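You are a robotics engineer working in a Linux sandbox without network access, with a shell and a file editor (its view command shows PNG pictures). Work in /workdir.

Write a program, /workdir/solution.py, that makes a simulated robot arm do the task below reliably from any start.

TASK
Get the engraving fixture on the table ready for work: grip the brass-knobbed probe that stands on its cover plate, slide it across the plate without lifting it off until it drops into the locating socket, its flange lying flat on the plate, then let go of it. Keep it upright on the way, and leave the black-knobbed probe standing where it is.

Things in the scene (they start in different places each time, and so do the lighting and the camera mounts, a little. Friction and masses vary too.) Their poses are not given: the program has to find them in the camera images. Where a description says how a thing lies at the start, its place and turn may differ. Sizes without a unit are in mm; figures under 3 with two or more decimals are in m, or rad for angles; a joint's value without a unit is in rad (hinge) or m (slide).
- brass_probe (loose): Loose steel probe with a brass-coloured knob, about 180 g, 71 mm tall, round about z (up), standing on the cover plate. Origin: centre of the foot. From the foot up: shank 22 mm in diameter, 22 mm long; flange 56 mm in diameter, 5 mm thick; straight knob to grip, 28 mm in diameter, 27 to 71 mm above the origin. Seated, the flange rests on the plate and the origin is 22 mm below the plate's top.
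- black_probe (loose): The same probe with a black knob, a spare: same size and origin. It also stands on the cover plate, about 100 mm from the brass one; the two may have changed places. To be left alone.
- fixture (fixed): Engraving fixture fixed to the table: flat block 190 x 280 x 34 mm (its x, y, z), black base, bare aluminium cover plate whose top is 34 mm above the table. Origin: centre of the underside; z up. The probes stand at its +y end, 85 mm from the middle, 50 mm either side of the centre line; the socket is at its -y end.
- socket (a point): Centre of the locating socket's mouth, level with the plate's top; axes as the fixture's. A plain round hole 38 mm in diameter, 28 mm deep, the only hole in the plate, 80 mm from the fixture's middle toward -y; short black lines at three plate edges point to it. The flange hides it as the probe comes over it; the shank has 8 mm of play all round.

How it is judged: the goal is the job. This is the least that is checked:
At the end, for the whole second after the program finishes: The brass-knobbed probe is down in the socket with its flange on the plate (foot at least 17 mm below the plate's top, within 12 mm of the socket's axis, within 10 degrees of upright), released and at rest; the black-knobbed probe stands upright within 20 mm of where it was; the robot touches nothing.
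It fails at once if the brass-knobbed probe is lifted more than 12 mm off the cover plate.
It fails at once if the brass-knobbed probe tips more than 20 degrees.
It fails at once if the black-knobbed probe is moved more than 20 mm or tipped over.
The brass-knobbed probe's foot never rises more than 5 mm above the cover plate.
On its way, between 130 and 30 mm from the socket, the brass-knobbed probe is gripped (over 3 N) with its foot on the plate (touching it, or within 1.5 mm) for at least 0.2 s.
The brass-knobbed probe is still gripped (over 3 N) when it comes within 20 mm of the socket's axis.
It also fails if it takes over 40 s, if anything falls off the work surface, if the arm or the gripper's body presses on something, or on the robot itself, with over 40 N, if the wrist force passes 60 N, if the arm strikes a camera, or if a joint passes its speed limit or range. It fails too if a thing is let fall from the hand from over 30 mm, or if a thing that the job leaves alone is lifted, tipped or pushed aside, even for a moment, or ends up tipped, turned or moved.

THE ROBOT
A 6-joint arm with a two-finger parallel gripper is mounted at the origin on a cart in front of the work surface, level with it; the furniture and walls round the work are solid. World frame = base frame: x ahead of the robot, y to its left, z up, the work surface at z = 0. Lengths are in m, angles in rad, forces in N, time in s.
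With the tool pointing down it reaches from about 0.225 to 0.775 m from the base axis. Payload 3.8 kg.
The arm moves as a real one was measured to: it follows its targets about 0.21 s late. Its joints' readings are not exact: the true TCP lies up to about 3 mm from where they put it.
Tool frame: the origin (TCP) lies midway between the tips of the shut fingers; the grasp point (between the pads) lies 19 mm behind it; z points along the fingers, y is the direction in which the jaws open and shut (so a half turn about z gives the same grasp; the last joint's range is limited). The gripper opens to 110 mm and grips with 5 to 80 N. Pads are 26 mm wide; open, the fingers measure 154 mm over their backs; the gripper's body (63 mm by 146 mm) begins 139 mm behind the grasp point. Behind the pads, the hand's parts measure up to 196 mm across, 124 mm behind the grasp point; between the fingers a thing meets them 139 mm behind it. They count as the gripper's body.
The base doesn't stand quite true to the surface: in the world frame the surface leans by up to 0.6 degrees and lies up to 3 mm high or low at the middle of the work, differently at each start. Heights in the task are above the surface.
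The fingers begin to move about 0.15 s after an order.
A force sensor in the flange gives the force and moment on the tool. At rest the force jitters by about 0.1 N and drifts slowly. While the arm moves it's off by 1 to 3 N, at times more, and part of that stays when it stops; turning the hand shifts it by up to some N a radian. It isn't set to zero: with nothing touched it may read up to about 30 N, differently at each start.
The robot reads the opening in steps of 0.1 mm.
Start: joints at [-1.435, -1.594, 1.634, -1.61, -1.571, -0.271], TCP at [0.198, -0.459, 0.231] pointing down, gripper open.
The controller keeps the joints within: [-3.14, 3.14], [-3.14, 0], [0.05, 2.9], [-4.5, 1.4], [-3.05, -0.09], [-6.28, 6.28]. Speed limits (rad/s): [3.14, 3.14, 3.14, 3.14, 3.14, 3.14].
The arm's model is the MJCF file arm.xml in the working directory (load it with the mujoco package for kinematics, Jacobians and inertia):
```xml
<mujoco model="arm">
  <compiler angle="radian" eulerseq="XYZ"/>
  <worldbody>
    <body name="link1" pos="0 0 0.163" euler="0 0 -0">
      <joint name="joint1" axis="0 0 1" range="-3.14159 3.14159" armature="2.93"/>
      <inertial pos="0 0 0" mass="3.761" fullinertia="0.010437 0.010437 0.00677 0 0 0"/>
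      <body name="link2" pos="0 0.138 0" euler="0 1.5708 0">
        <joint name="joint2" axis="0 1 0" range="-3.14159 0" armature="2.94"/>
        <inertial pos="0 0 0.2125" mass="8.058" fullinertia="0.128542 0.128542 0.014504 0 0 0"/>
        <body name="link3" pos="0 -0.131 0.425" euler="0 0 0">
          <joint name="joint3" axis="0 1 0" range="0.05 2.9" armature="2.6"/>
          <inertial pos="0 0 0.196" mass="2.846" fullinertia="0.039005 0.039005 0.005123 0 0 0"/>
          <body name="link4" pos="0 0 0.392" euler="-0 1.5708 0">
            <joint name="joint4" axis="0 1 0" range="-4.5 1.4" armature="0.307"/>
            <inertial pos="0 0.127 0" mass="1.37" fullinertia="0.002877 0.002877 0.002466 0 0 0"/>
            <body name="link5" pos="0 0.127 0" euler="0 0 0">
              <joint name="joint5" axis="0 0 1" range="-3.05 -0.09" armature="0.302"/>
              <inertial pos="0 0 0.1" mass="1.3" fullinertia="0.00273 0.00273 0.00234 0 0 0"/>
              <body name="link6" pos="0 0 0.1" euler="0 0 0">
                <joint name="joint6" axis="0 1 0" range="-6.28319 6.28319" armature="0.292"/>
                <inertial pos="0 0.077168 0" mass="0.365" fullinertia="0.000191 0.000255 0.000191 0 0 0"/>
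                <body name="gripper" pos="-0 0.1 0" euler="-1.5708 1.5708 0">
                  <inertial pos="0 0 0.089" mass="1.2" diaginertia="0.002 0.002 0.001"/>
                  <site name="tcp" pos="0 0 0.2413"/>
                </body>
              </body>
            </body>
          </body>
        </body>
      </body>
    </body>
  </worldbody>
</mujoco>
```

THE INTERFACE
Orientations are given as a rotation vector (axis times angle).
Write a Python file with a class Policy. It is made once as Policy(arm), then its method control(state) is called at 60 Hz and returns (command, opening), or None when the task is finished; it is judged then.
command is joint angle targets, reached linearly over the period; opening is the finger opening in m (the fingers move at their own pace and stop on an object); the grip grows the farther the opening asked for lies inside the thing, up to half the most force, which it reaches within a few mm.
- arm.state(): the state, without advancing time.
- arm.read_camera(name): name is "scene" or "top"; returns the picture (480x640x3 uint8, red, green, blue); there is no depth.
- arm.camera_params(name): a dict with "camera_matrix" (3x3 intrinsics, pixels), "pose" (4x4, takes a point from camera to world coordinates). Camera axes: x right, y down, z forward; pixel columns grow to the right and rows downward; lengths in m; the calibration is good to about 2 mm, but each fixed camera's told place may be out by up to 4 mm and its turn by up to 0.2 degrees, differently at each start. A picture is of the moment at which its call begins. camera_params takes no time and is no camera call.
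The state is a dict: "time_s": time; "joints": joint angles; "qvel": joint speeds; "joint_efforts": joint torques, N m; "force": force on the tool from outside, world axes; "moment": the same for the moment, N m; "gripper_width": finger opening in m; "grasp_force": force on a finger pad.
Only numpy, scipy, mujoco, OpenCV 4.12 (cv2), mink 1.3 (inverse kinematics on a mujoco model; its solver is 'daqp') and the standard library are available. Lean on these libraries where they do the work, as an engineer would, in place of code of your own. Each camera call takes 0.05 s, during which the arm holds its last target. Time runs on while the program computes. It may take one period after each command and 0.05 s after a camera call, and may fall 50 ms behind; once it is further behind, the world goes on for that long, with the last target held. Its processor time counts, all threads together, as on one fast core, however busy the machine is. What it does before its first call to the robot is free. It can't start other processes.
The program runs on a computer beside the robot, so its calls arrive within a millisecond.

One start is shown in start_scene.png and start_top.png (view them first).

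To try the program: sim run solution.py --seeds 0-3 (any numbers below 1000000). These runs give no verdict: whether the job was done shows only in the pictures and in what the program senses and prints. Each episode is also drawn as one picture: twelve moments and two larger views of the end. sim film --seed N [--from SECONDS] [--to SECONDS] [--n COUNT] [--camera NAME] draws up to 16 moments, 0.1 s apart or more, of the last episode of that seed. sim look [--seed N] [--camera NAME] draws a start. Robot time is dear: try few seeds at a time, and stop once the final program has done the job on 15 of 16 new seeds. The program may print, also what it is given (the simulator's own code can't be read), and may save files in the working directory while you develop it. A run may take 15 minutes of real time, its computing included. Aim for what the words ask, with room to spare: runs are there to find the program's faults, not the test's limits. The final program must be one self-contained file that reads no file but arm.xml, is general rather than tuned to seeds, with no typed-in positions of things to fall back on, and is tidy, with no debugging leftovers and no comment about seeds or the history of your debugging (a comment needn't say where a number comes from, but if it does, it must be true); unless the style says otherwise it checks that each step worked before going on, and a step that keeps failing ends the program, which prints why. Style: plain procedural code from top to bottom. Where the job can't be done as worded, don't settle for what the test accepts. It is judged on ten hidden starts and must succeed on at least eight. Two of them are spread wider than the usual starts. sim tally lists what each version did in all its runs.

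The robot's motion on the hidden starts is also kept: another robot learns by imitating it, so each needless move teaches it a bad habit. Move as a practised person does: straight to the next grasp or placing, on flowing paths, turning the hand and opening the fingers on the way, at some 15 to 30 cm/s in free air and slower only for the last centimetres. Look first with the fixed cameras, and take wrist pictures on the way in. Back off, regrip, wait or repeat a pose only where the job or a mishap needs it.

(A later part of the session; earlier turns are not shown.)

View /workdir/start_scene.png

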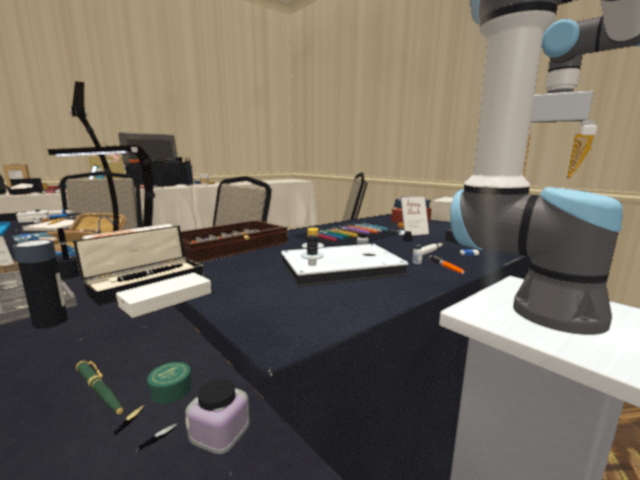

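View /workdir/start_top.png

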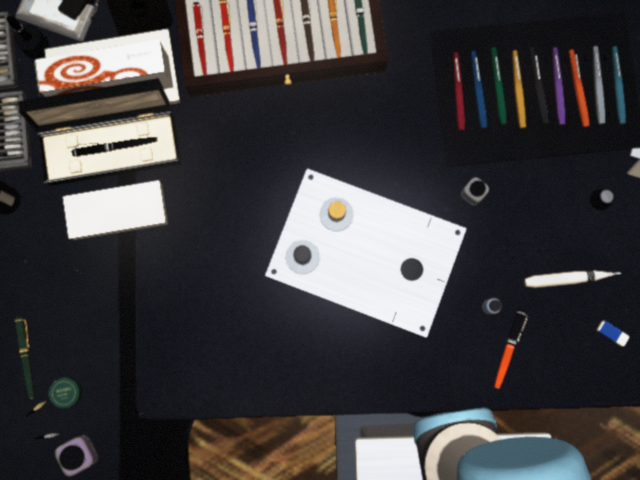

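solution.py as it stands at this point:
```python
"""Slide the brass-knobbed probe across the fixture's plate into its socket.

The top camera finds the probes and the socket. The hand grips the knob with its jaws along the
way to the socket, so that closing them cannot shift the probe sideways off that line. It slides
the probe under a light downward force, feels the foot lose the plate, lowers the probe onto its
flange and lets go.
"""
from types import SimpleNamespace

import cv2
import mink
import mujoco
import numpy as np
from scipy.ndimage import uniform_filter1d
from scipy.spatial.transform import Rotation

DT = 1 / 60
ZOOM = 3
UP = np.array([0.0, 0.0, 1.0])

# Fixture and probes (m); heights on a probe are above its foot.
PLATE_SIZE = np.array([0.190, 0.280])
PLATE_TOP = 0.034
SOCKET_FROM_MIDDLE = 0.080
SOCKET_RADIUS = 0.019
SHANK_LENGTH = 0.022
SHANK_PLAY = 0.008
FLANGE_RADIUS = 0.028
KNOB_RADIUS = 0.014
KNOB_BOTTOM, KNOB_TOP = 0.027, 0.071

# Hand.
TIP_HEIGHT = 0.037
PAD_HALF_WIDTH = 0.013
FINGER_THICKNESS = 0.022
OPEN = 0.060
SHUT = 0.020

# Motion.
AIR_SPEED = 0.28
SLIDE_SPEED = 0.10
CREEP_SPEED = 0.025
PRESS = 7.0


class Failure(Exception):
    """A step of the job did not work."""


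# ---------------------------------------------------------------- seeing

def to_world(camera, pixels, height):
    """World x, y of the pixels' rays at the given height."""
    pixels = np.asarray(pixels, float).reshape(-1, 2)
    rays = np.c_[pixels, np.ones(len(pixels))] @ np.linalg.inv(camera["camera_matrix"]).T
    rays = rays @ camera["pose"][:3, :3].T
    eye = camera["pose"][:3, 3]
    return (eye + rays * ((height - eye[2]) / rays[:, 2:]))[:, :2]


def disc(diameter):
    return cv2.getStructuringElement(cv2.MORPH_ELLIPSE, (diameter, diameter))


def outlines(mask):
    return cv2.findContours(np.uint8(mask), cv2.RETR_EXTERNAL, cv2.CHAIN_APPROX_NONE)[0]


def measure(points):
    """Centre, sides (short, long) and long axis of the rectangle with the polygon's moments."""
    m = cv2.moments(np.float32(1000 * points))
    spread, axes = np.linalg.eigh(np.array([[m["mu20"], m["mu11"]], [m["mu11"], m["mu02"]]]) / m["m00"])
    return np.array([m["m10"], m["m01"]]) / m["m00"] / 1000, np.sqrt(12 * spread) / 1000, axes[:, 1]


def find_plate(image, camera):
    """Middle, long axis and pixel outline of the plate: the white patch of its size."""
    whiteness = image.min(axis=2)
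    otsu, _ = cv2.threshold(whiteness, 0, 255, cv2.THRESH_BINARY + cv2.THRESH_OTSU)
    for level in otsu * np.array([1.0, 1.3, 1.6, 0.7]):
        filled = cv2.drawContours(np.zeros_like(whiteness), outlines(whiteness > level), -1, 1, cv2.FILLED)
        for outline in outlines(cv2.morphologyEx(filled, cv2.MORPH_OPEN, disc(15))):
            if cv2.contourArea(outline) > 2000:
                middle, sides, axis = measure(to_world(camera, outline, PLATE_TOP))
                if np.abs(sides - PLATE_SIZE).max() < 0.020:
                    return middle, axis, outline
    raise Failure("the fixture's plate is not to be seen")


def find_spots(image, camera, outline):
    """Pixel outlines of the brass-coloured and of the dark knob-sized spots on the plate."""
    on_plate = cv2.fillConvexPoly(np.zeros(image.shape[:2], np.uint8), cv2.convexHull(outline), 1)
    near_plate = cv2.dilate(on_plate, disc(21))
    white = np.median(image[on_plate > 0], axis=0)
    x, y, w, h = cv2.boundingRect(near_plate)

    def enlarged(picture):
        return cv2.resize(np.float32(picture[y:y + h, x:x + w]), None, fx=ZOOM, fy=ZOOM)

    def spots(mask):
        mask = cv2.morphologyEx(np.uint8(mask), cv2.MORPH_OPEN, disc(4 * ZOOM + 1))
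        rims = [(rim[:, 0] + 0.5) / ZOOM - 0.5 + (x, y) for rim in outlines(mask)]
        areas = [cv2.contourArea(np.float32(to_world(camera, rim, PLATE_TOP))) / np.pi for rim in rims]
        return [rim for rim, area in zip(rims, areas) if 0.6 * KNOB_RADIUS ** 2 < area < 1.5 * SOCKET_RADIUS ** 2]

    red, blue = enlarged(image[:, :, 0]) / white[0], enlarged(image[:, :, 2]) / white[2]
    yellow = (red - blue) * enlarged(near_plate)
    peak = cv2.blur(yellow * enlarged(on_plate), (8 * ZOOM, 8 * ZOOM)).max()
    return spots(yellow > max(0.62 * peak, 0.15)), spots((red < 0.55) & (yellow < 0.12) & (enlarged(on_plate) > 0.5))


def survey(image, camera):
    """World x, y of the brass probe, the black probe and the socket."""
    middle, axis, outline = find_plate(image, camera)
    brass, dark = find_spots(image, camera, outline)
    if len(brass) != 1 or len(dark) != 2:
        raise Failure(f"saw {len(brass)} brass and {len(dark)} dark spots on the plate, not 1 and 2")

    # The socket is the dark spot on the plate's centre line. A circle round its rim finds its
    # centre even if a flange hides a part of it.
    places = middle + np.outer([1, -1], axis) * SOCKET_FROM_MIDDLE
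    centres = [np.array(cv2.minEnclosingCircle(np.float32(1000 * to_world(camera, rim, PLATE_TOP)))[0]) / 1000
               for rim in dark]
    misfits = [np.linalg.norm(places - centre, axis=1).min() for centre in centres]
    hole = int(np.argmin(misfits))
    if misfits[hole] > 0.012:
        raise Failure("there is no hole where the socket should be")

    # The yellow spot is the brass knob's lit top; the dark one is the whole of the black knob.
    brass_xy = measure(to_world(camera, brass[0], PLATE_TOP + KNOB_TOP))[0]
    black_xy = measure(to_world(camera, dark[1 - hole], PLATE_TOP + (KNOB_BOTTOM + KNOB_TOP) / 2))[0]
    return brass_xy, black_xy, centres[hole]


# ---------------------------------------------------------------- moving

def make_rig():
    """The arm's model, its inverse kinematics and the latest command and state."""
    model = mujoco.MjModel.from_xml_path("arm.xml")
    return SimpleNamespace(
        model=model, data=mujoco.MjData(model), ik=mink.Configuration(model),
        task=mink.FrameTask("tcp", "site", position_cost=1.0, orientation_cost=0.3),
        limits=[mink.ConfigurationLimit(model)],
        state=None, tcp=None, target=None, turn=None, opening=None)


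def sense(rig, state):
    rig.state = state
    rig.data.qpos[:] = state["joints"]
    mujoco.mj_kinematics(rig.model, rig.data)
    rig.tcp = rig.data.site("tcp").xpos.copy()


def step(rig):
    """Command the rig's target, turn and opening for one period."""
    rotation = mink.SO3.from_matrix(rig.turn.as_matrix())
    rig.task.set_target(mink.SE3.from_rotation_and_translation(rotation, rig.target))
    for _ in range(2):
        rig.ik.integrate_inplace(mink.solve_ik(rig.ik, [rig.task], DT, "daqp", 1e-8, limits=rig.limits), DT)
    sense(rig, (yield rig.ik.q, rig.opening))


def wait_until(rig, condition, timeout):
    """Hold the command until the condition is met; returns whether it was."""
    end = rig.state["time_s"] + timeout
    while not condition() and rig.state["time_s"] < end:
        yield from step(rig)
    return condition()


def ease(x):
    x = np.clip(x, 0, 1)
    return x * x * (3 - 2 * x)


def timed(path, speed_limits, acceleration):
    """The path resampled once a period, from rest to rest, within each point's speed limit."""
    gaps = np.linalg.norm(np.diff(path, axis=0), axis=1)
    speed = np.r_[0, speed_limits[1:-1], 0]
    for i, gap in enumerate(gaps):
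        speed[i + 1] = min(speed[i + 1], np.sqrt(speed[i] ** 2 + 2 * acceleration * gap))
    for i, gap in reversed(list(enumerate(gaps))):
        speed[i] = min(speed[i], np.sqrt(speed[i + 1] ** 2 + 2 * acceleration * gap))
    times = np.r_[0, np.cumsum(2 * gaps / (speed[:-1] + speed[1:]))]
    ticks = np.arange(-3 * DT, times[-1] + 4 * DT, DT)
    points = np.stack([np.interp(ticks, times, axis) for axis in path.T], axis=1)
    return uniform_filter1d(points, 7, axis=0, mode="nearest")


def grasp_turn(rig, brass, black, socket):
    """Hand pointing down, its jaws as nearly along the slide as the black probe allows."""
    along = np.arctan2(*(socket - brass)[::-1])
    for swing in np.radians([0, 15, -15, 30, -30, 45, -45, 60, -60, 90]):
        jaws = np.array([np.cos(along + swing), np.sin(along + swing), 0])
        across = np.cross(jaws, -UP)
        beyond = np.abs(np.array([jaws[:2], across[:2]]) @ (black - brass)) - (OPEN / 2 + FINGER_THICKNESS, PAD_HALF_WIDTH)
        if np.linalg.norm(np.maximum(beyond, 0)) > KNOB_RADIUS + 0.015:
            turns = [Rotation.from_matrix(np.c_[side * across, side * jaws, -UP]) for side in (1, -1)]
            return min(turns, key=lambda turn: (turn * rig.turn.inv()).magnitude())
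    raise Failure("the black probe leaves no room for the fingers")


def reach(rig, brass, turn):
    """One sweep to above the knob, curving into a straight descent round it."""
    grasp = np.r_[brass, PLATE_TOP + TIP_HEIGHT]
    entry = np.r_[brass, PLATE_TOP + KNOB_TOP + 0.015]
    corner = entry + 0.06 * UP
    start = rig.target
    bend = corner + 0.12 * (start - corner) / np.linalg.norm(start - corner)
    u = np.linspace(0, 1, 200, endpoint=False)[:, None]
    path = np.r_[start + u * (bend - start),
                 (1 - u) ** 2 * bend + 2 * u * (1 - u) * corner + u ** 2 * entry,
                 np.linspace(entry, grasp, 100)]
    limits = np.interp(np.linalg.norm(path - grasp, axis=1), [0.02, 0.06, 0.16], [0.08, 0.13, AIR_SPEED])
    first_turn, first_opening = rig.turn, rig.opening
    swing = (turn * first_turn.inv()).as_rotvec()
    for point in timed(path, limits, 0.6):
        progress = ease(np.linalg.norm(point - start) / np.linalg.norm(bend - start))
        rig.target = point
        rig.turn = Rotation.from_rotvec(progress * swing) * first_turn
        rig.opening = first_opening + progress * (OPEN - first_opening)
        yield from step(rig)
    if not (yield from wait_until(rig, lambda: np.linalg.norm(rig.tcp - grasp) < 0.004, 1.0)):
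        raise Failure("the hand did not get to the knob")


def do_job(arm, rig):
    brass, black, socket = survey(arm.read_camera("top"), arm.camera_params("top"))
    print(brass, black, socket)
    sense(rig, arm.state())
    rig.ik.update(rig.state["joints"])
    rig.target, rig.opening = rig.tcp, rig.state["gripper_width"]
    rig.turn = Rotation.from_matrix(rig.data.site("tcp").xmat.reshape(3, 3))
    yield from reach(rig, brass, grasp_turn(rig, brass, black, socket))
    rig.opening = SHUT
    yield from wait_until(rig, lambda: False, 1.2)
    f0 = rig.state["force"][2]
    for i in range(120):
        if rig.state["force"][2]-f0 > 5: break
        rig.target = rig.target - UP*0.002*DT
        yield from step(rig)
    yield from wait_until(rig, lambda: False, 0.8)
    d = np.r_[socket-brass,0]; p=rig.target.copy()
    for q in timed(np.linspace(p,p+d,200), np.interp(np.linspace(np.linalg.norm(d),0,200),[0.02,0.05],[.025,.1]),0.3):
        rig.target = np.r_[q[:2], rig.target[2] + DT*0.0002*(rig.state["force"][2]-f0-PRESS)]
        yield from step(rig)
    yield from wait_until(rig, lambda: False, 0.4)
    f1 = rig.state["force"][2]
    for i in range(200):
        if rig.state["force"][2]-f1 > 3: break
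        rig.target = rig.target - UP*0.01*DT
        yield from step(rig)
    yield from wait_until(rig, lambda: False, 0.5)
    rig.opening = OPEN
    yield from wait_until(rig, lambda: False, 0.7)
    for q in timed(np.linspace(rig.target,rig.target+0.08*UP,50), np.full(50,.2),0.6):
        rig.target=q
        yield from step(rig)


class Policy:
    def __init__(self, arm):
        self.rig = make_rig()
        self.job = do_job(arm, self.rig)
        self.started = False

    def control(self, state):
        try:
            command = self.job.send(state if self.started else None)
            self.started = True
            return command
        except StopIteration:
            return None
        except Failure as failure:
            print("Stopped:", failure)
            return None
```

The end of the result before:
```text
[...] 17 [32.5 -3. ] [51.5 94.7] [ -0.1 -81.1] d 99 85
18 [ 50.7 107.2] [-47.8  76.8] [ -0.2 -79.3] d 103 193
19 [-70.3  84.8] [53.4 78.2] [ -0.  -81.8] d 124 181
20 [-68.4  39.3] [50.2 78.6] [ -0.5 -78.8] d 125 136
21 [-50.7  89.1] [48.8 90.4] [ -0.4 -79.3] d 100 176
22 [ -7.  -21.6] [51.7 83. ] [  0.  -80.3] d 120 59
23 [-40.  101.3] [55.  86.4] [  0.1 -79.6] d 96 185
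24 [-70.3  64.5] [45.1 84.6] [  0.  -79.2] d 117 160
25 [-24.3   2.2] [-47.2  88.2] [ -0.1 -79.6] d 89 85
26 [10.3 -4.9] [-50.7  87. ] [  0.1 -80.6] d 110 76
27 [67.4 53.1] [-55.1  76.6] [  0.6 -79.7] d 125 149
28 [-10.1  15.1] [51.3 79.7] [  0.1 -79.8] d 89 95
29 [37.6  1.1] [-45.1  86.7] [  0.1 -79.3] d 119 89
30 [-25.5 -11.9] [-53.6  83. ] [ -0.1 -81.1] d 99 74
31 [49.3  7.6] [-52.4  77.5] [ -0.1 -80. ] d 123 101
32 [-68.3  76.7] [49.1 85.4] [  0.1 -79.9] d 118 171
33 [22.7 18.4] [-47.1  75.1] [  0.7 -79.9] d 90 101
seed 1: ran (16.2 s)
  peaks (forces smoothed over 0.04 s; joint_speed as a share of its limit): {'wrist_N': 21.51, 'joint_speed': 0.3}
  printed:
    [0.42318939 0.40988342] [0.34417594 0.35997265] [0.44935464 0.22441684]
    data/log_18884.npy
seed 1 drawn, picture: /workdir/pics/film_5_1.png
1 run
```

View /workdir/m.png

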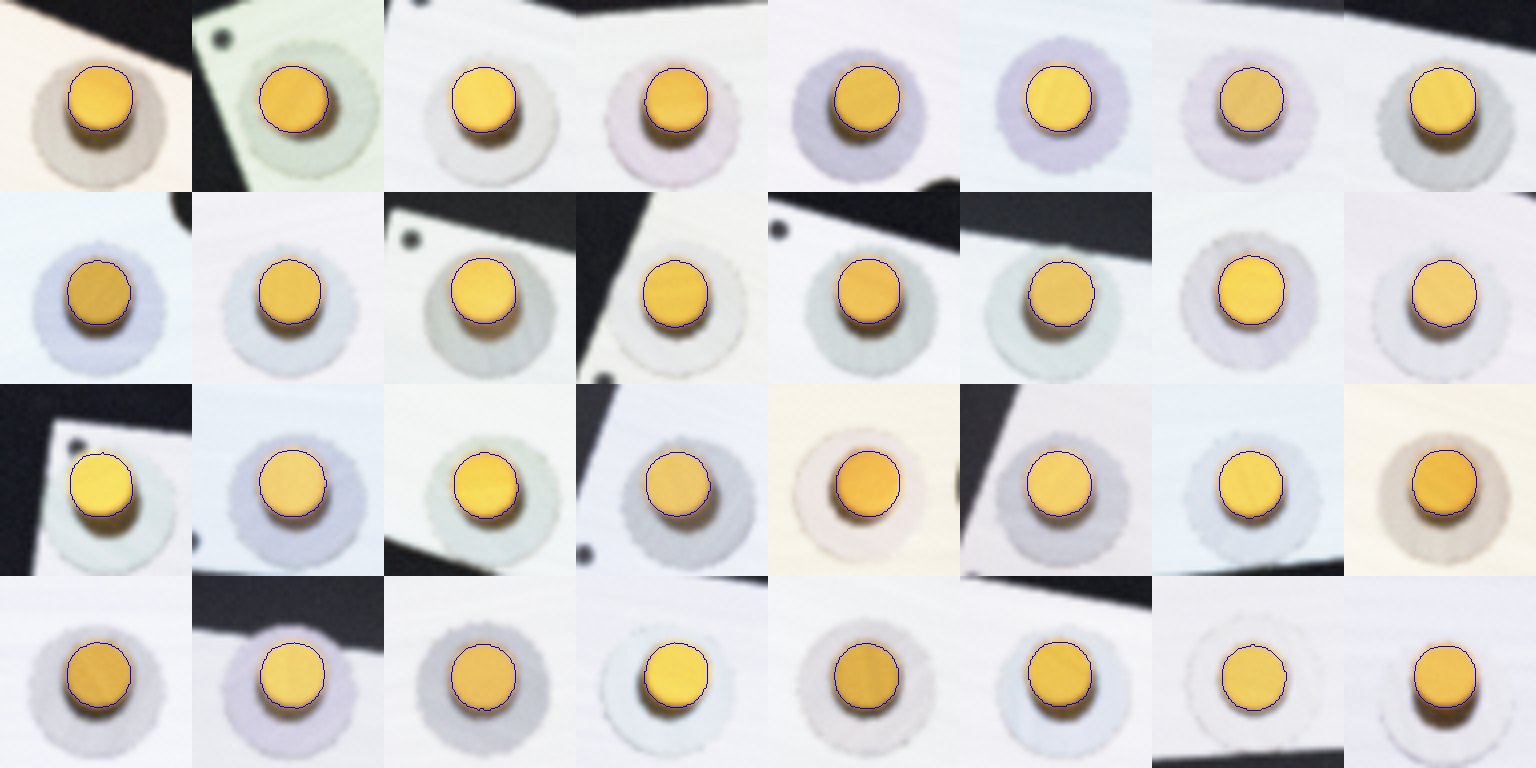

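```bash
cd /workdir; cat > plot.py <<'E'
import sys,numpy as np
try:
    import matplotlib; matplotlib.use('Agg'); import matplotlib.pyplot as plt
except Exception as e: print(e); sys.exit()
fs=sys.argv[1:]
fig,ax=plt.subplots(5,len(fs),figsize=(max(14,6*len(fs)),13),squeeze=False)
for k,f in enumerate(fs):
    L=np.load(f); i=np.argmax(L[:,14]>1); L0=L[max(i-25,0)]; L=L[max(i-70,0):]; t=L[:,0]
    d=L[-1,1:3]-L0[1:3]; d/=np.linalg.norm(d); n=np.array([-d[1],d[0]])
    a=ax[:,k]
    a[0].plot(t,1e3*(L[:,1:3]-L0[1:3])@d,t,1e3*(L[:,4:6]-L0[1:3])@d); a[0].set_title(f+' along')
    a[1].plot(t,1e3*(L[:,3]-L0[3]),t,1e3*(L[:,6]-L0[3])); a[1].set_ylim(-4,3)
    a[2].plot(t,1e3*(L[:,3]-L0[3]),t,1e3*(L[:,6]-L0[3])); a[2].set_ylim(-30,10)
    F=L[:,7:10]-L0[7:10]; a[3].plot(t,F[:,:2]@d,t,F[:,:2]@n,t,F[:,2]); a[3].legend(['along','across','z'])
    a[4].plot(t,L[:,13]*1e3,t,L[:,14],t,L[:,15]*1e3)
    for x in a: x.grid()
plt.tight_layout(); plt.savefig('m.png',dpi=90)
E
python3 plot.py data/log_18884.npy
```

View /workdir/pics/film_5_1.png

View /workdir/m.png

```text
No module named 'matplotlib'
```

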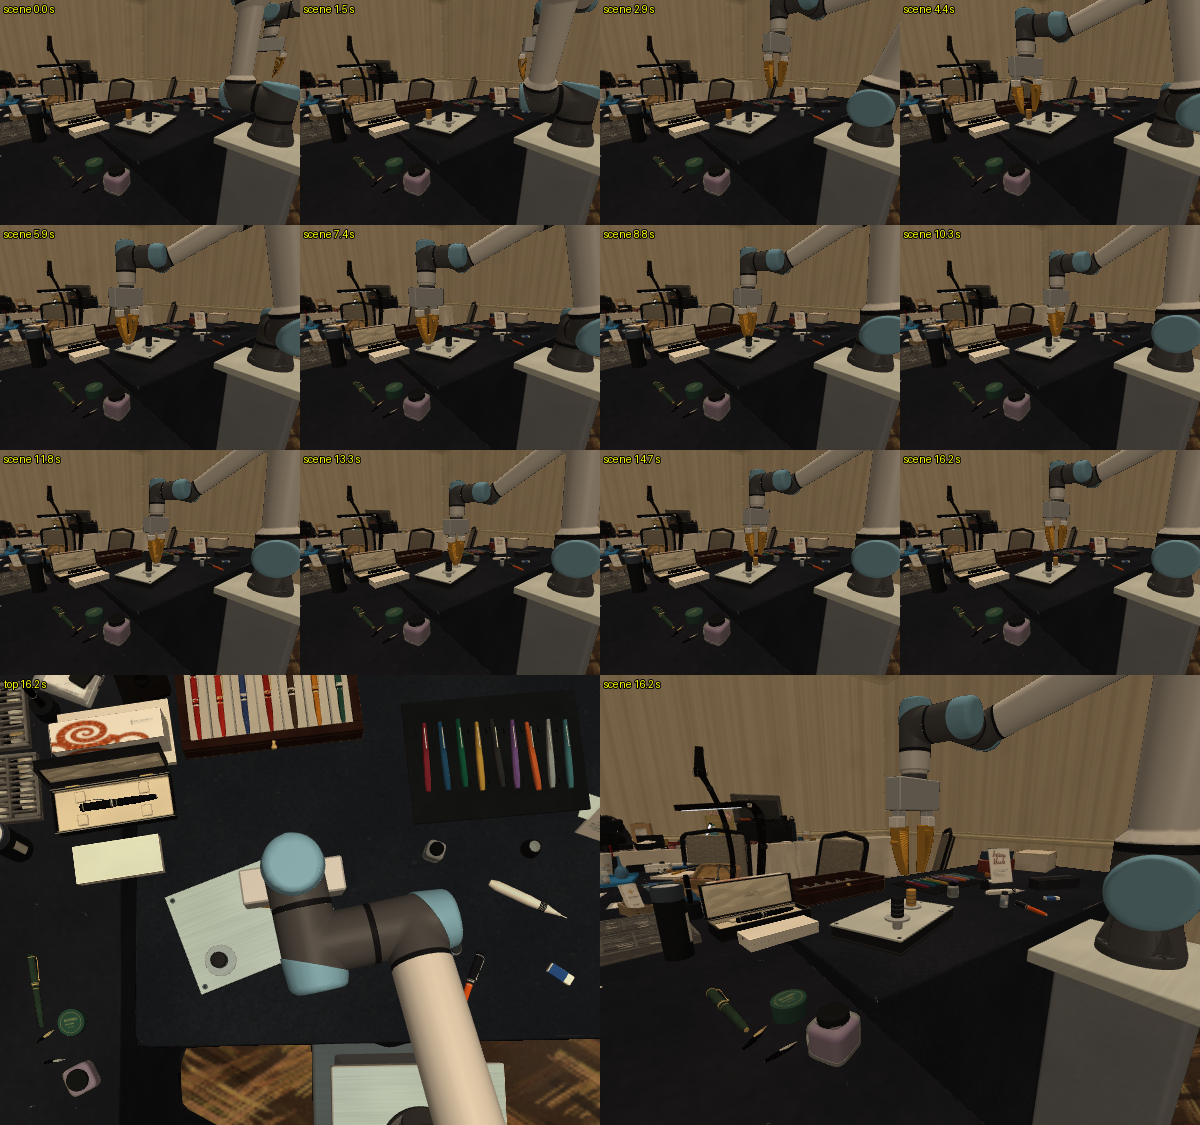

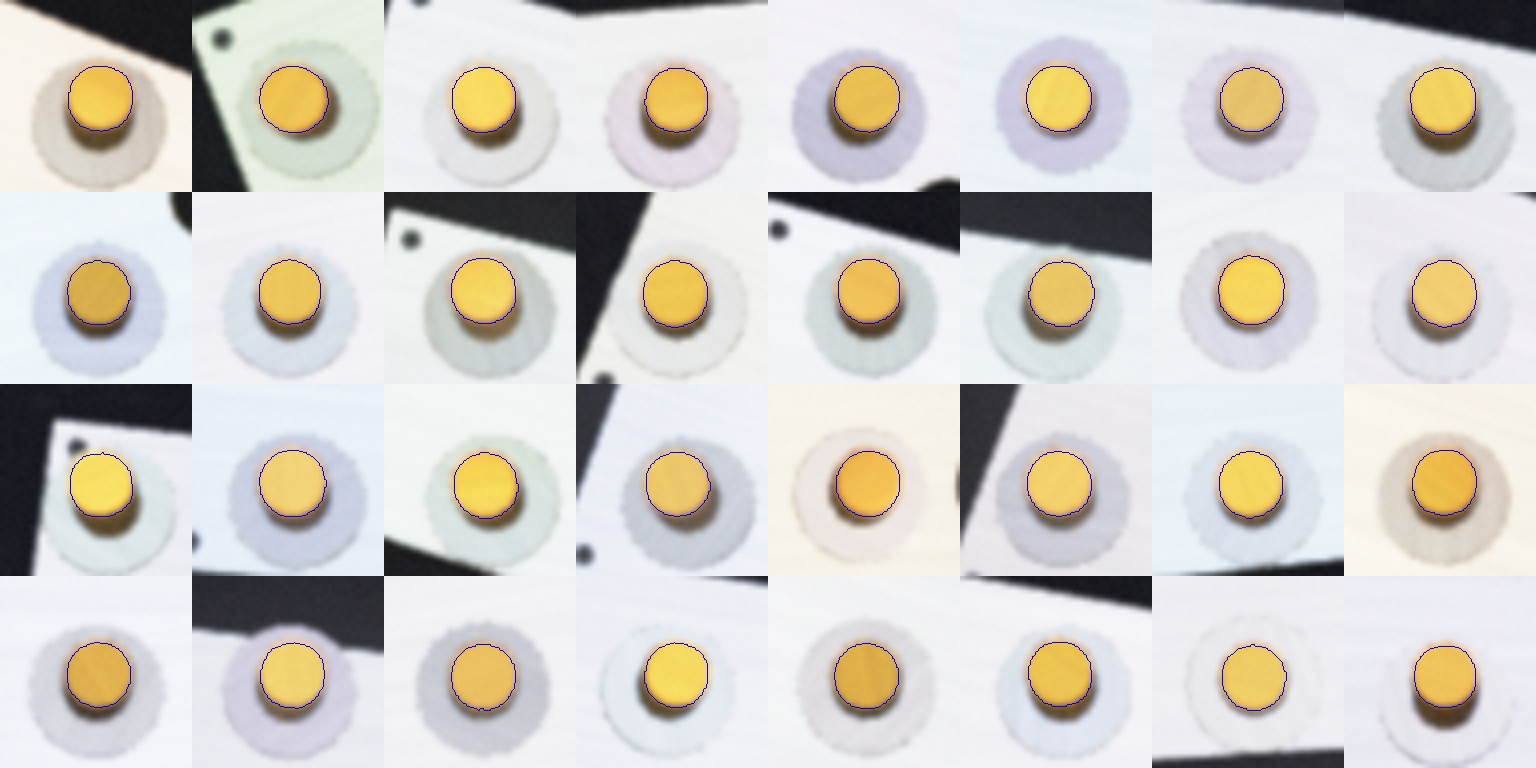

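```bash
cd /workdir; cat > plot.py <<'E'
import sys,numpy as np,cv2
fs=sys.argv[1:]; W=min(1500,1900//len(fs)); H=230
C=[(200,80,0),(0,120,255),(0,150,0)]
def panel(t,ys,lo,hi,stepv,title):
    im=np.full((H,W,3),255,np.uint8); X=lambda v:(v-t[0])/(t[-1]-t[0])*(W-40)+35; Y=lambda v:H-12-(v-lo)/(hi-lo)*(H-24)
    for v in np.arange(np.ceil(lo/stepv)*stepv,hi+1e-9,stepv):
        cv2.line(im,(35,int(Y(v))),(W,int(Y(v))),(220,)*3); cv2.putText(im,'%g'%v,(0,int(Y(v))+4),0,.35,0)
    for v in np.arange(np.ceil(t[0]),t[-1]):
        cv2.line(im,(int(X(v)),0),(int(X(v)),H),(220,)*3); cv2.putText(im,'%g'%v,(int(X(v)),H-2),0,.35,0)
    for y,c in zip(ys,C): cv2.polylines(im,[np.int32(np.c_[X(t),np.clip(Y(y),-5,H+5)]*8)],False,c,1,cv2.LINE_AA,3)
    cv2.putText(im,title,(45,14),0,.45,0); return im
cols=[]
for f in fs:
    L=np.load(f); i=np.argmax(L[:,14]>1); L0=L[i-6]; L=L[max(i-60,0):]; t=L[:,0]
    d=L[-1,1:3]-L0[1:3]; D=1e3*np.linalg.norm(d); d/=np.linalg.norm(d); n=np.array([-d[1],d[0]])
    F=L[:,7:10]-L0[7:10]; z=[1e3*(L[:,3]-L0[3]),1e3*(L[:,6]-L0[3])]
    cols.append(np.vstack([panel(t,[1e3*(L[:,1:3]-L0[1:3])@d-D,1e3*(L[:,4:6]-L0[1:3])@d-D],-D-5,15,20,f+' along'),panel(t,z,-4,3,1,'z'),panel(t,z,-30,10,5,'z'),
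      panel(t,[F[:,:2]@d,F[:,:2]@n,F[:,2]],-10,24,4,'along across z'),panel(t,[L[:,13]*1e3,L[:,14],L[:,15]*1e3],0,65,10,'width grip cmd')]))
cv2.imwrite('p.png',np.hstack(cols))
E
python3 plot.py data/log_18884.npy
```

View /workdir/p.png

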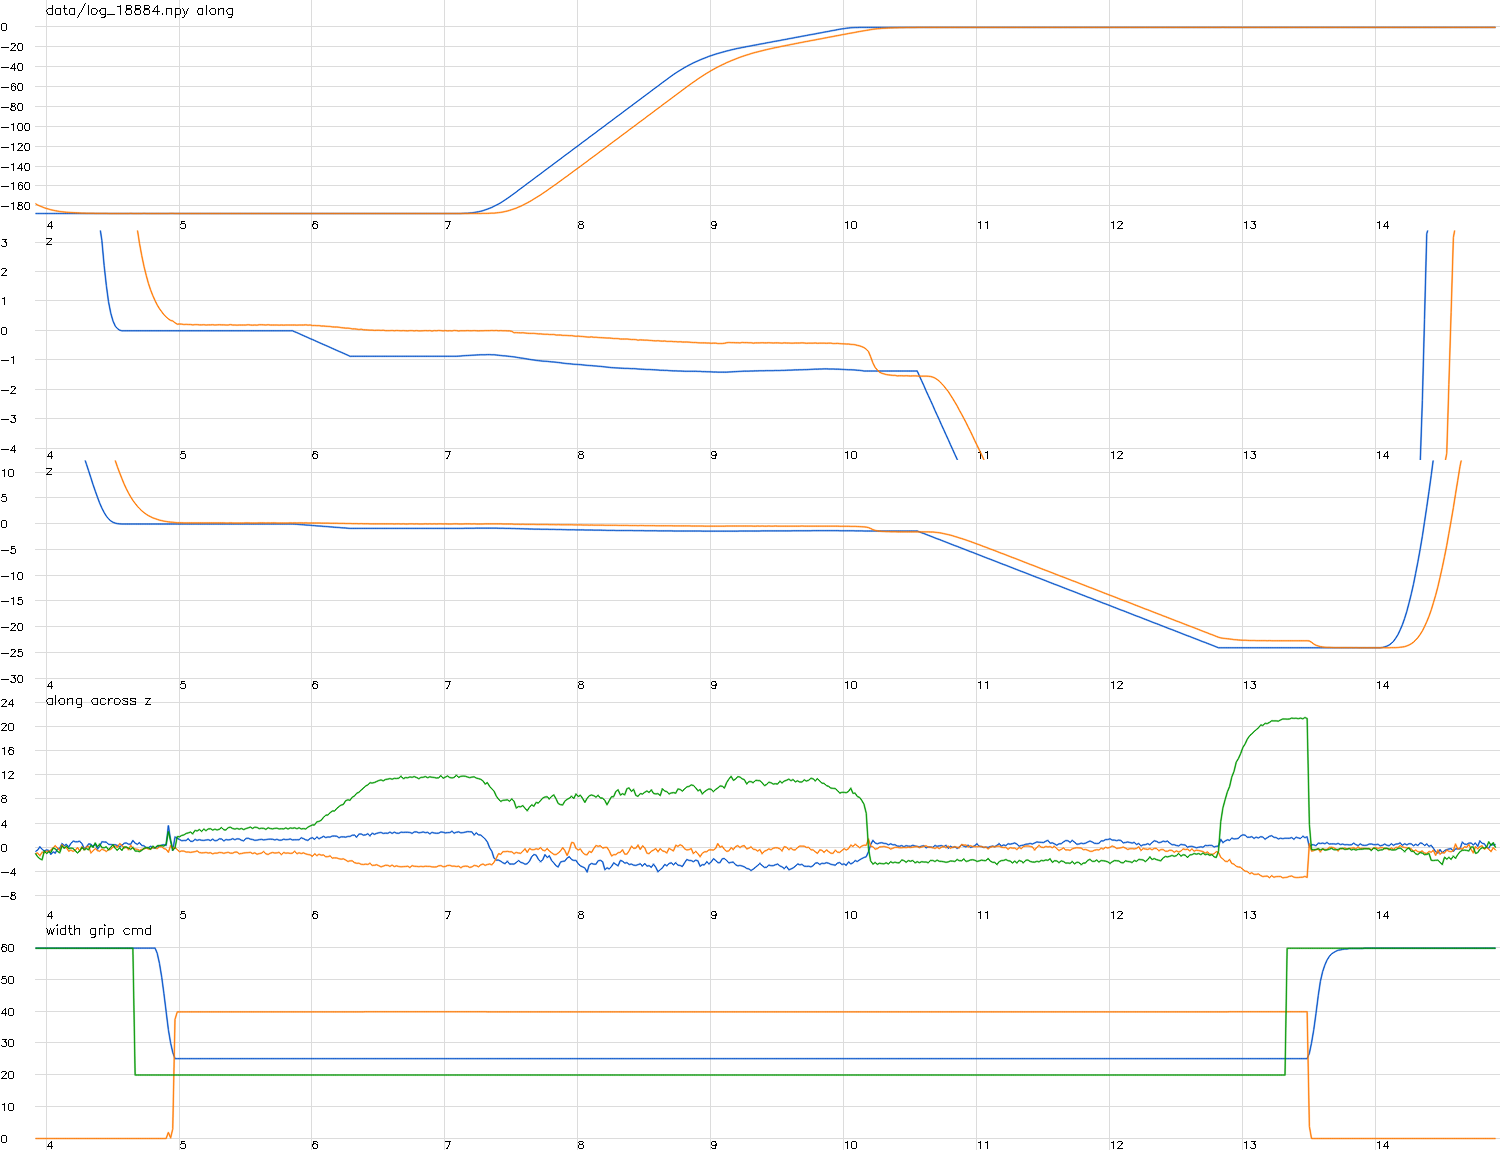

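```bash
cd /workdir; python3 - <<'E'
import numpy as np
L=np.load('data/log_18884.npy'); g=L[np.argmax(L[:,14]>1),1:4]
for r in L[200:290:8]: print('%.2f lateral %.1f z %.1f'%(r[0],1e3*np.linalg.norm(r[4:6]-g[:2]),1e3*r[6]))
s=open('see.py').read(); m=open('move.py').read()
a=s.index('DT = 1'); b=s.index('class Failure')
s=s[:a]+'''DT = 1 / 60
UP = np.array([0.0, 0.0, 1.0])
ZOOM = 3                    # pictures are enlarged for outlines finer than a pixel

# Fixture and probes (m); heights on a probe are above its foot.
PLATE_SIZE = np.array([0.190, 0.280])
PLATE_TOP = 0.034
SOCKET_FROM_MIDDLE = 0.080
SOCKET_RADIUS = 0.019
SHANK_LENGTH = 0.022
KNOB_RADIUS = 0.014
KNOB_BOTTOM, KNOB_TOP = 0.027, 0.071

# Hand (m).
TIP_HEIGHT = 0.039          # of the fingertips on the probe, clear of its flange
PAD_HALF_WIDTH = 0.013
FINGER_THICKNESS = 0.022
OPEN, SHUT = 0.064, 0.020

# Speeds (m/s).
AIR_SPEED = 0.28
SLIDE_SPEED = 0.11
CREEP_SPEED = 0.03
LOWER_SPEED = 0.05
CLOSE_SPEED = 0.09

# Contact.
PRESS = 8.0                 # N, down on the plate
TOUCH = 3.5                 # N, the least that counts as bearing on the plate
JAM = 25.0                  # N
HELD = 15.0                 # N on a pad
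YIELD = 0.0003              # m/s of give for each N
SPRING = 0.0007             # m that the arm's target lies below the hand when pressing
SEARCH_RADIUS = 0.011       # m round the place where the socket was seen
RUN_ON = 0.006              # m from where the foot leaves the rim to about the socket's middle


'''+s[b:]
s+='''

def look(arm):
    """Survey the fixture, taking a new picture if one cannot be read."""
    for _ in range(3):
        try:
            return survey(arm.read_camera("top"), arm.camera_params("top"))
        except Failure as failure:
            reason = failure
    raise reason


# ---------------------------------------------------------------- moving

def make_rig(state):
    """The arm's model and inverse kinematics, what it last sensed and what it is to do next."""
    model = mujoco.MjModel.from_xml_path("arm.xml")
    rig = SimpleNamespace(model=model, data=mujoco.MjData(model), force_zero=state["force"],
                          ik=mink.Configuration(model, np.array(state["joints"])),
                          task=mink.FrameTask("tcp", "site", position_cost=1.0, orientation_cost=0.3),
                          limits=[mink.ConfigurationLimit(model)])
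    sense(rig, state)
    rig.target = rig.tcp.copy()
    rig.turn = Rotation.from_matrix(rig.data.site("tcp").xmat.reshape(3, 3))
    rig.opening = state["gripper_width"]
    return rig


def sense(rig, state):
    rig.state = state
    rig.force = np.asarray(state["force"]) - rig.force_zero
    rig.data.qpos[:] = state["joints"]
    mujoco.mj_kinematics(rig.model, rig.data)
    rig.tcp = rig.data.site("tcp").xpos.copy()


def command(rig):
    """Joint targets and opening for the rig's target, turn and opening."""
    rotation = mink.SO3.from_matrix(rig.turn.as_matrix())
    rig.task.set_target(mink.SE3.from_rotation_and_translation(rotation, rig.target))
    for _ in range(2):
        rig.ik.integrate_inplace(mink.solve_ik(rig.ik, [rig.task], DT, "daqp", 1e-8, limits=rig.limits), DT)
    return rig.ik.q, rig.opening


def wait_until(rig, condition, timeout):
    """Hold the command until the condition is met; returns whether it was."""
    for _ in range(round(timeout / DT)):
        if condition():
            return True
        yield command(rig)
    return False


def ease(x):
    x = np.clip(x, 0, 1)
    return x * x * (3 - 2 * x)


def timed(path, speed_limit, acceleration):
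    """The path resampled once a period, from rest to rest, within the speed limit at each point."""
    gaps = np.linalg.norm(np.diff(path, axis=0), axis=1)
    speed = np.full(len(path), speed_limit)
    speed[[0, -1]] = 0
    for i, gap in enumerate(gaps):
        speed[i + 1] = min(speed[i + 1], np.sqrt(speed[i] ** 2 + 2 * acceleration * gap))
    for i, gap in reversed(list(enumerate(gaps))):
        speed[i] = min(speed[i], np.sqrt(speed[i + 1] ** 2 + 2 * acceleration * gap))
    times = np.r_[0, np.cumsum(2 * gaps / (speed[:-1] + speed[1:]))]
    ticks = np.arange(-2 * DT, times[-1] + 3 * DT, DT)
    points = np.stack([np.interp(ticks, times, axis) for axis in path.T], axis=1)
    return uniform_filter1d(points, 5, axis=0, mode="nearest")


def sweep(start, grasp):
    """Path and speed limits from the start to above the knob, curving into a descent round it."""
    entry = np.r_[grasp[:2], PLATE_TOP + KNOB_TOP + 0.025]
    corner = entry + 0.055 * UP
    bend = corner + 0.12 * (start - corner) / np.linalg.norm(start - corner)
    u = np.linspace(0, 1, 200, endpoint=False)[:, None]
    path = np.r_[start + u * (bend - start),
                 (1 - u) ** 2 * bend + 2 * u * (1 - u) * corner + u ** 2 * entry,
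                 np.linspace(entry, grasp, 100)]
    return path, np.interp(np.linalg.norm(path - grasp, axis=1), [0.02, 0.07, 0.16], [0.09, 0.15, AIR_SPEED])


def grasp_turn(rig, brass, black, socket):
    """Hand pointing down, its jaws as nearly along the slide as the black probe allows."""
    way = socket - brass
    for angle in np.arctan2(way[1], way[0]) + np.radians([0, 15, -15, 30, -30, 45, -45, 60, -60, 90]):
        jaws = np.array([np.cos(angle), np.sin(angle), 0])
        across = np.cross(UP, jaws)
        black_in_hand = np.abs(np.array([jaws[:2], across[:2]]) @ (black - brass))
        gap = np.maximum(black_in_hand - (OPEN / 2 + FINGER_THICKNESS, PAD_HALF_WIDTH), 0)
        if np.linalg.norm(gap) > KNOB_RADIUS + 0.012:
            turns = [Rotation.from_matrix(np.c_[side * across, side * jaws, -UP]) for side in (1, -1)]
            return min(turns, key=lambda turn: (turn * rig.turn.inv()).magnitude())
    raise Failure("the black probe leaves no room for the fingers")


# ---------------------------------------------------------------- the steps

def reach(rig, path, speed_limit, turn):
    """Follow the path to the knob, turning the hand and setting the fingers on the way."""
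    first_turn, first_opening = rig.turn, rig.opening
    swing = (turn * first_turn.inv()).as_rotvec()
    turning_distance = 0.8 * np.linalg.norm(path[-1] - path[0])
    for point in timed(path, speed_limit, 0.6):
        progress = ease(np.linalg.norm(point - path[0]) / turning_distance)
        rig.target = point
        rig.turn = Rotation.from_rotvec(progress * swing) * first_turn
        rig.opening = first_opening + progress * (OPEN - first_opening)
        yield command(rig)
        if np.linalg.norm(rig.force) > JAM:
            rig.target = rig.tcp + 0.01 * UP
            yield command(rig)
            raise Failure("the hand met something on its way to the knob")
    if not (yield from wait_until(rig, lambda: np.linalg.norm(rig.tcp - path[-1]) < 0.012, 1.0)):
        raise Failure("the hand did not get to the knob")


def holding(rig):
    return rig.state["grasp_force"] > HELD and abs(rig.state["gripper_width"] - 2 * KNOB_RADIUS) < 0.006


def grip(rig):
    """Close gently, zeroing the force sensor before the pads touch; returns whether the knob is held."""
    untouched = []
    while rig.opening > SHUT:
        rig.opening = max(SHUT, rig.opening - CLOSE_SPEED * DT)
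        if rig.state["gripper_width"] > 2 * KNOB_RADIUS + 0.016:
            untouched.append(rig.state["force"])
        yield command(rig)
    rig.force_zero = np.median(untouched[-9:], axis=0)
    return (yield from wait_until(rig, lambda: holding(rig), 1.0))


def let_go(rig):
    rig.opening = OPEN
    if not (yield from wait_until(rig, lambda: rig.state["gripper_width"] > 2 * KNOB_RADIUS + 0.008, 1.5)):
        raise Failure("the fingers did not open")


def keep_pressing(rig):
    """Shift the target's height so that the downward force tends to PRESS."""
    if not holding(rig):
        raise Failure("the knob slipped from the fingers")
    rig.target[2] += YIELD * DT * (rig.force[2] - PRESS)


def bear_down(rig):
    """Press until the plate is felt through the probe."""
    for _ in range(round(2.0 / DT)):
        if rig.force[2] > TOUCH:
            return
        keep_pressing(rig)
        yield command(rig)
    raise Failure("the plate cannot be felt under the probe")


def slide(rig, socket, ahead):
    """Slide over the socket until the foot loses the plate, going on round it only if that fails.

    Returns the place at which to lower the probe, at the height that the hand had on the plate.
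    """
    angles = np.linspace(0, 2 * np.pi, 80)[1:, None]
    ring = socket + SEARCH_RADIUS * (np.cos(angles) * ahead + np.sin(angles) * (-ahead[1], ahead[0]))
    path = np.r_[np.linspace(rig.target[:2], socket + SEARCH_RADIUS * ahead, 200), ring]
    limit = np.interp(np.linalg.norm(path - socket, axis=1), [0.013, 0.040], [CREEP_SPEED, SLIDE_SPEED])
    track, forces = [rig.tcp], [rig.force[2]]
    for point in timed(path, limit, 0.3):
        rig.target[:2] = point
        keep_pressing(rig)
        yield command(rig)
        track.append(rig.tcp)
        forces.append(rig.force[2])
        level = np.median(track[-30:], axis=0)[2]
        unloaded = max(forces[-2:]) < TOUCH or rig.tcp[2] < level - 0.001
        if unloaded and np.linalg.norm(rig.tcp[:2] - socket) < 0.025:
            lead = rig.target[:2] - rig.tcp[:2]
            return np.r_[rig.tcp[:2] + RUN_ON * lead / max(np.linalg.norm(lead), 0.002), level]
        if np.linalg.norm(rig.force[:2]) > JAM:
            raise Failure("the probe is stuck on its way across the plate")
    raise Failure("the probe did not find the socket")


def lower(rig, mouth):
    """Lower the probe by its shank's length, giving way to the socket's wall; returns whether it is seated."""
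    path = np.linspace(rig.target, mouth - (SHANK_LENGTH + SPRING) * UP, 50)
    give = np.zeros(3)
    for point in timed(path, LOWER_SPEED, 0.25):
        give[:2] += 5 * YIELD * DT * (rig.force[:2] - np.clip(rig.force[:2], -TOUCH, TOUCH))
        rig.target = point + give
        yield command(rig)
        if rig.force[2] > 1.5 * PRESS:
            rig.target[2] = rig.tcp[2] - SPRING
            break
    yield from bear_down(rig)
    return abs(mouth[2] - rig.tcp[2] - SHANK_LENGTH) < 0.002


def do_job(arm, rig):
    start = rig.target.copy()
    for _ in range(2):
        brass, black, socket = look(arm)
        path, speed_limit = sweep(start, np.r_[brass, PLATE_TOP + TIP_HEIGHT])
        yield from reach(rig, path, speed_limit, grasp_turn(rig, brass, black, socket))
        if (yield from grip(rig)):
            break
        print("The grip missed; backing out of the camera's view.")
        yield from let_go(rig)
        for rig.target in timed(path[::-1], speed_limit[::-1], 0.6):
            yield command(rig)
    else:
        raise Failure("the knob could not be gripped")

    rig.target[2] -= SPRING
    yield from bear_down(rig)

    ahead = (socket - brass) / np.linalg.norm(socket - brass)
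    for _ in range(3):
        mouth = yield from slide(rig, socket, ahead)
        if (yield from lower(rig, mouth)):
            break
        if mouth[2] - rig.tcp[2] > 0.004:
            raise Failure("the probe stopped in the socket without its flange on the plate")
        print("The probe is still on the plate; sliding on.")
    else:
        raise Failure("the probe would not go down into the socket")
    print(f"Seated {1000 * (mouth[2] - rig.tcp[2]):.1f} mm down, "
          f"{1000 * np.linalg.norm(rig.tcp[:2] - socket):.1f} mm from where the socket was seen.")

    yield from let_go(rig)
    for rig.target in timed(np.linspace(rig.target, rig.target + 0.07 * UP, 50), 0.2, 0.6):
        yield command(rig)


class Policy:
    def __init__(self, arm):
        self.rig = make_rig(arm.state())
        self.job = do_job(arm, self.rig)

    def control(self, state):
        sense(self.rig, state)
        try:
            return next(self.job, None)
        except Failure as failure:
            print(f"Stopped: {failure}.")
            return None
'''
s=s.replace('''        for rig.target in timed(path[::-1], speed_limit[::-1], 0.6):
            yield command(rig)
''','''        yield from follow(rig, path[::-1], speed_limit[::-1])
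''').replace('''    for rig.target in timed(np.linspace(rig.target, rig.target + 0.07 * UP, 50), 0.2, 0.6):
        yield command(rig)
''','''    yield from follow(rig, np.linspace(rig.target, rig.target + 0.07 * UP, 50), AIR_SPEED)
''').replace('''def sweep(''','''def follow(rig, path, speed_limit):
    for point in timed(path, speed_limit, 0.6):
        rig.target = point
        yield command(rig)


def sweep(''')
open('solution.py','w').write(s)
E
cat solution.py logtail.py > dev.py; rm data/log*; sim run dev.py --seeds 3-4; python3 plot.py data/log*
```

View /workdir/p.png

```text
3.38 lateral 108.6 z 186.1
3.52 lateral 75.5 z 180.8
3.65 lateral 47.2 z 172.4
3.78 lateral 24.9 z 160.1
3.92 lateral 10.4 z 144.7
4.05 lateral 3.4 z 128.4
4.18 lateral 1.0 z 113.4
4.32 lateral 0.2 z 100.3
4.45 lateral 0.1 z 88.7
4.58 lateral 0.0 z 78.8
4.72 lateral 0.1 z 73.6
4.85 lateral 0.0 z 71.7
seed 3: ran (9.2 s)
  peaks (forces smoothed over 0.04 s; joint_speed as a share of its limit): {'wrist_N': 11.92, 'joint_speed': 0.22}
  printed:
    Seated 22.0 mm down, 3.5 mm from where the socket was seen.
    data/log_63255.npy
seed 4: ran (8.78 s)
  peaks (forces smoothed over 0.04 s; joint_speed as a share of its limit): {'wrist_N': 15.12, 'joint_speed': 0.23}
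  printed:
    Seated 21.7 mm down, 0.9 mm from where the socket was seen.
    data/log_159233.npy
seed 3 drawn, picture: /workdir/pics/film_7_3.png
seed 4 drawn, picture: /workdir/pics/film_7_4.png
2 run
```

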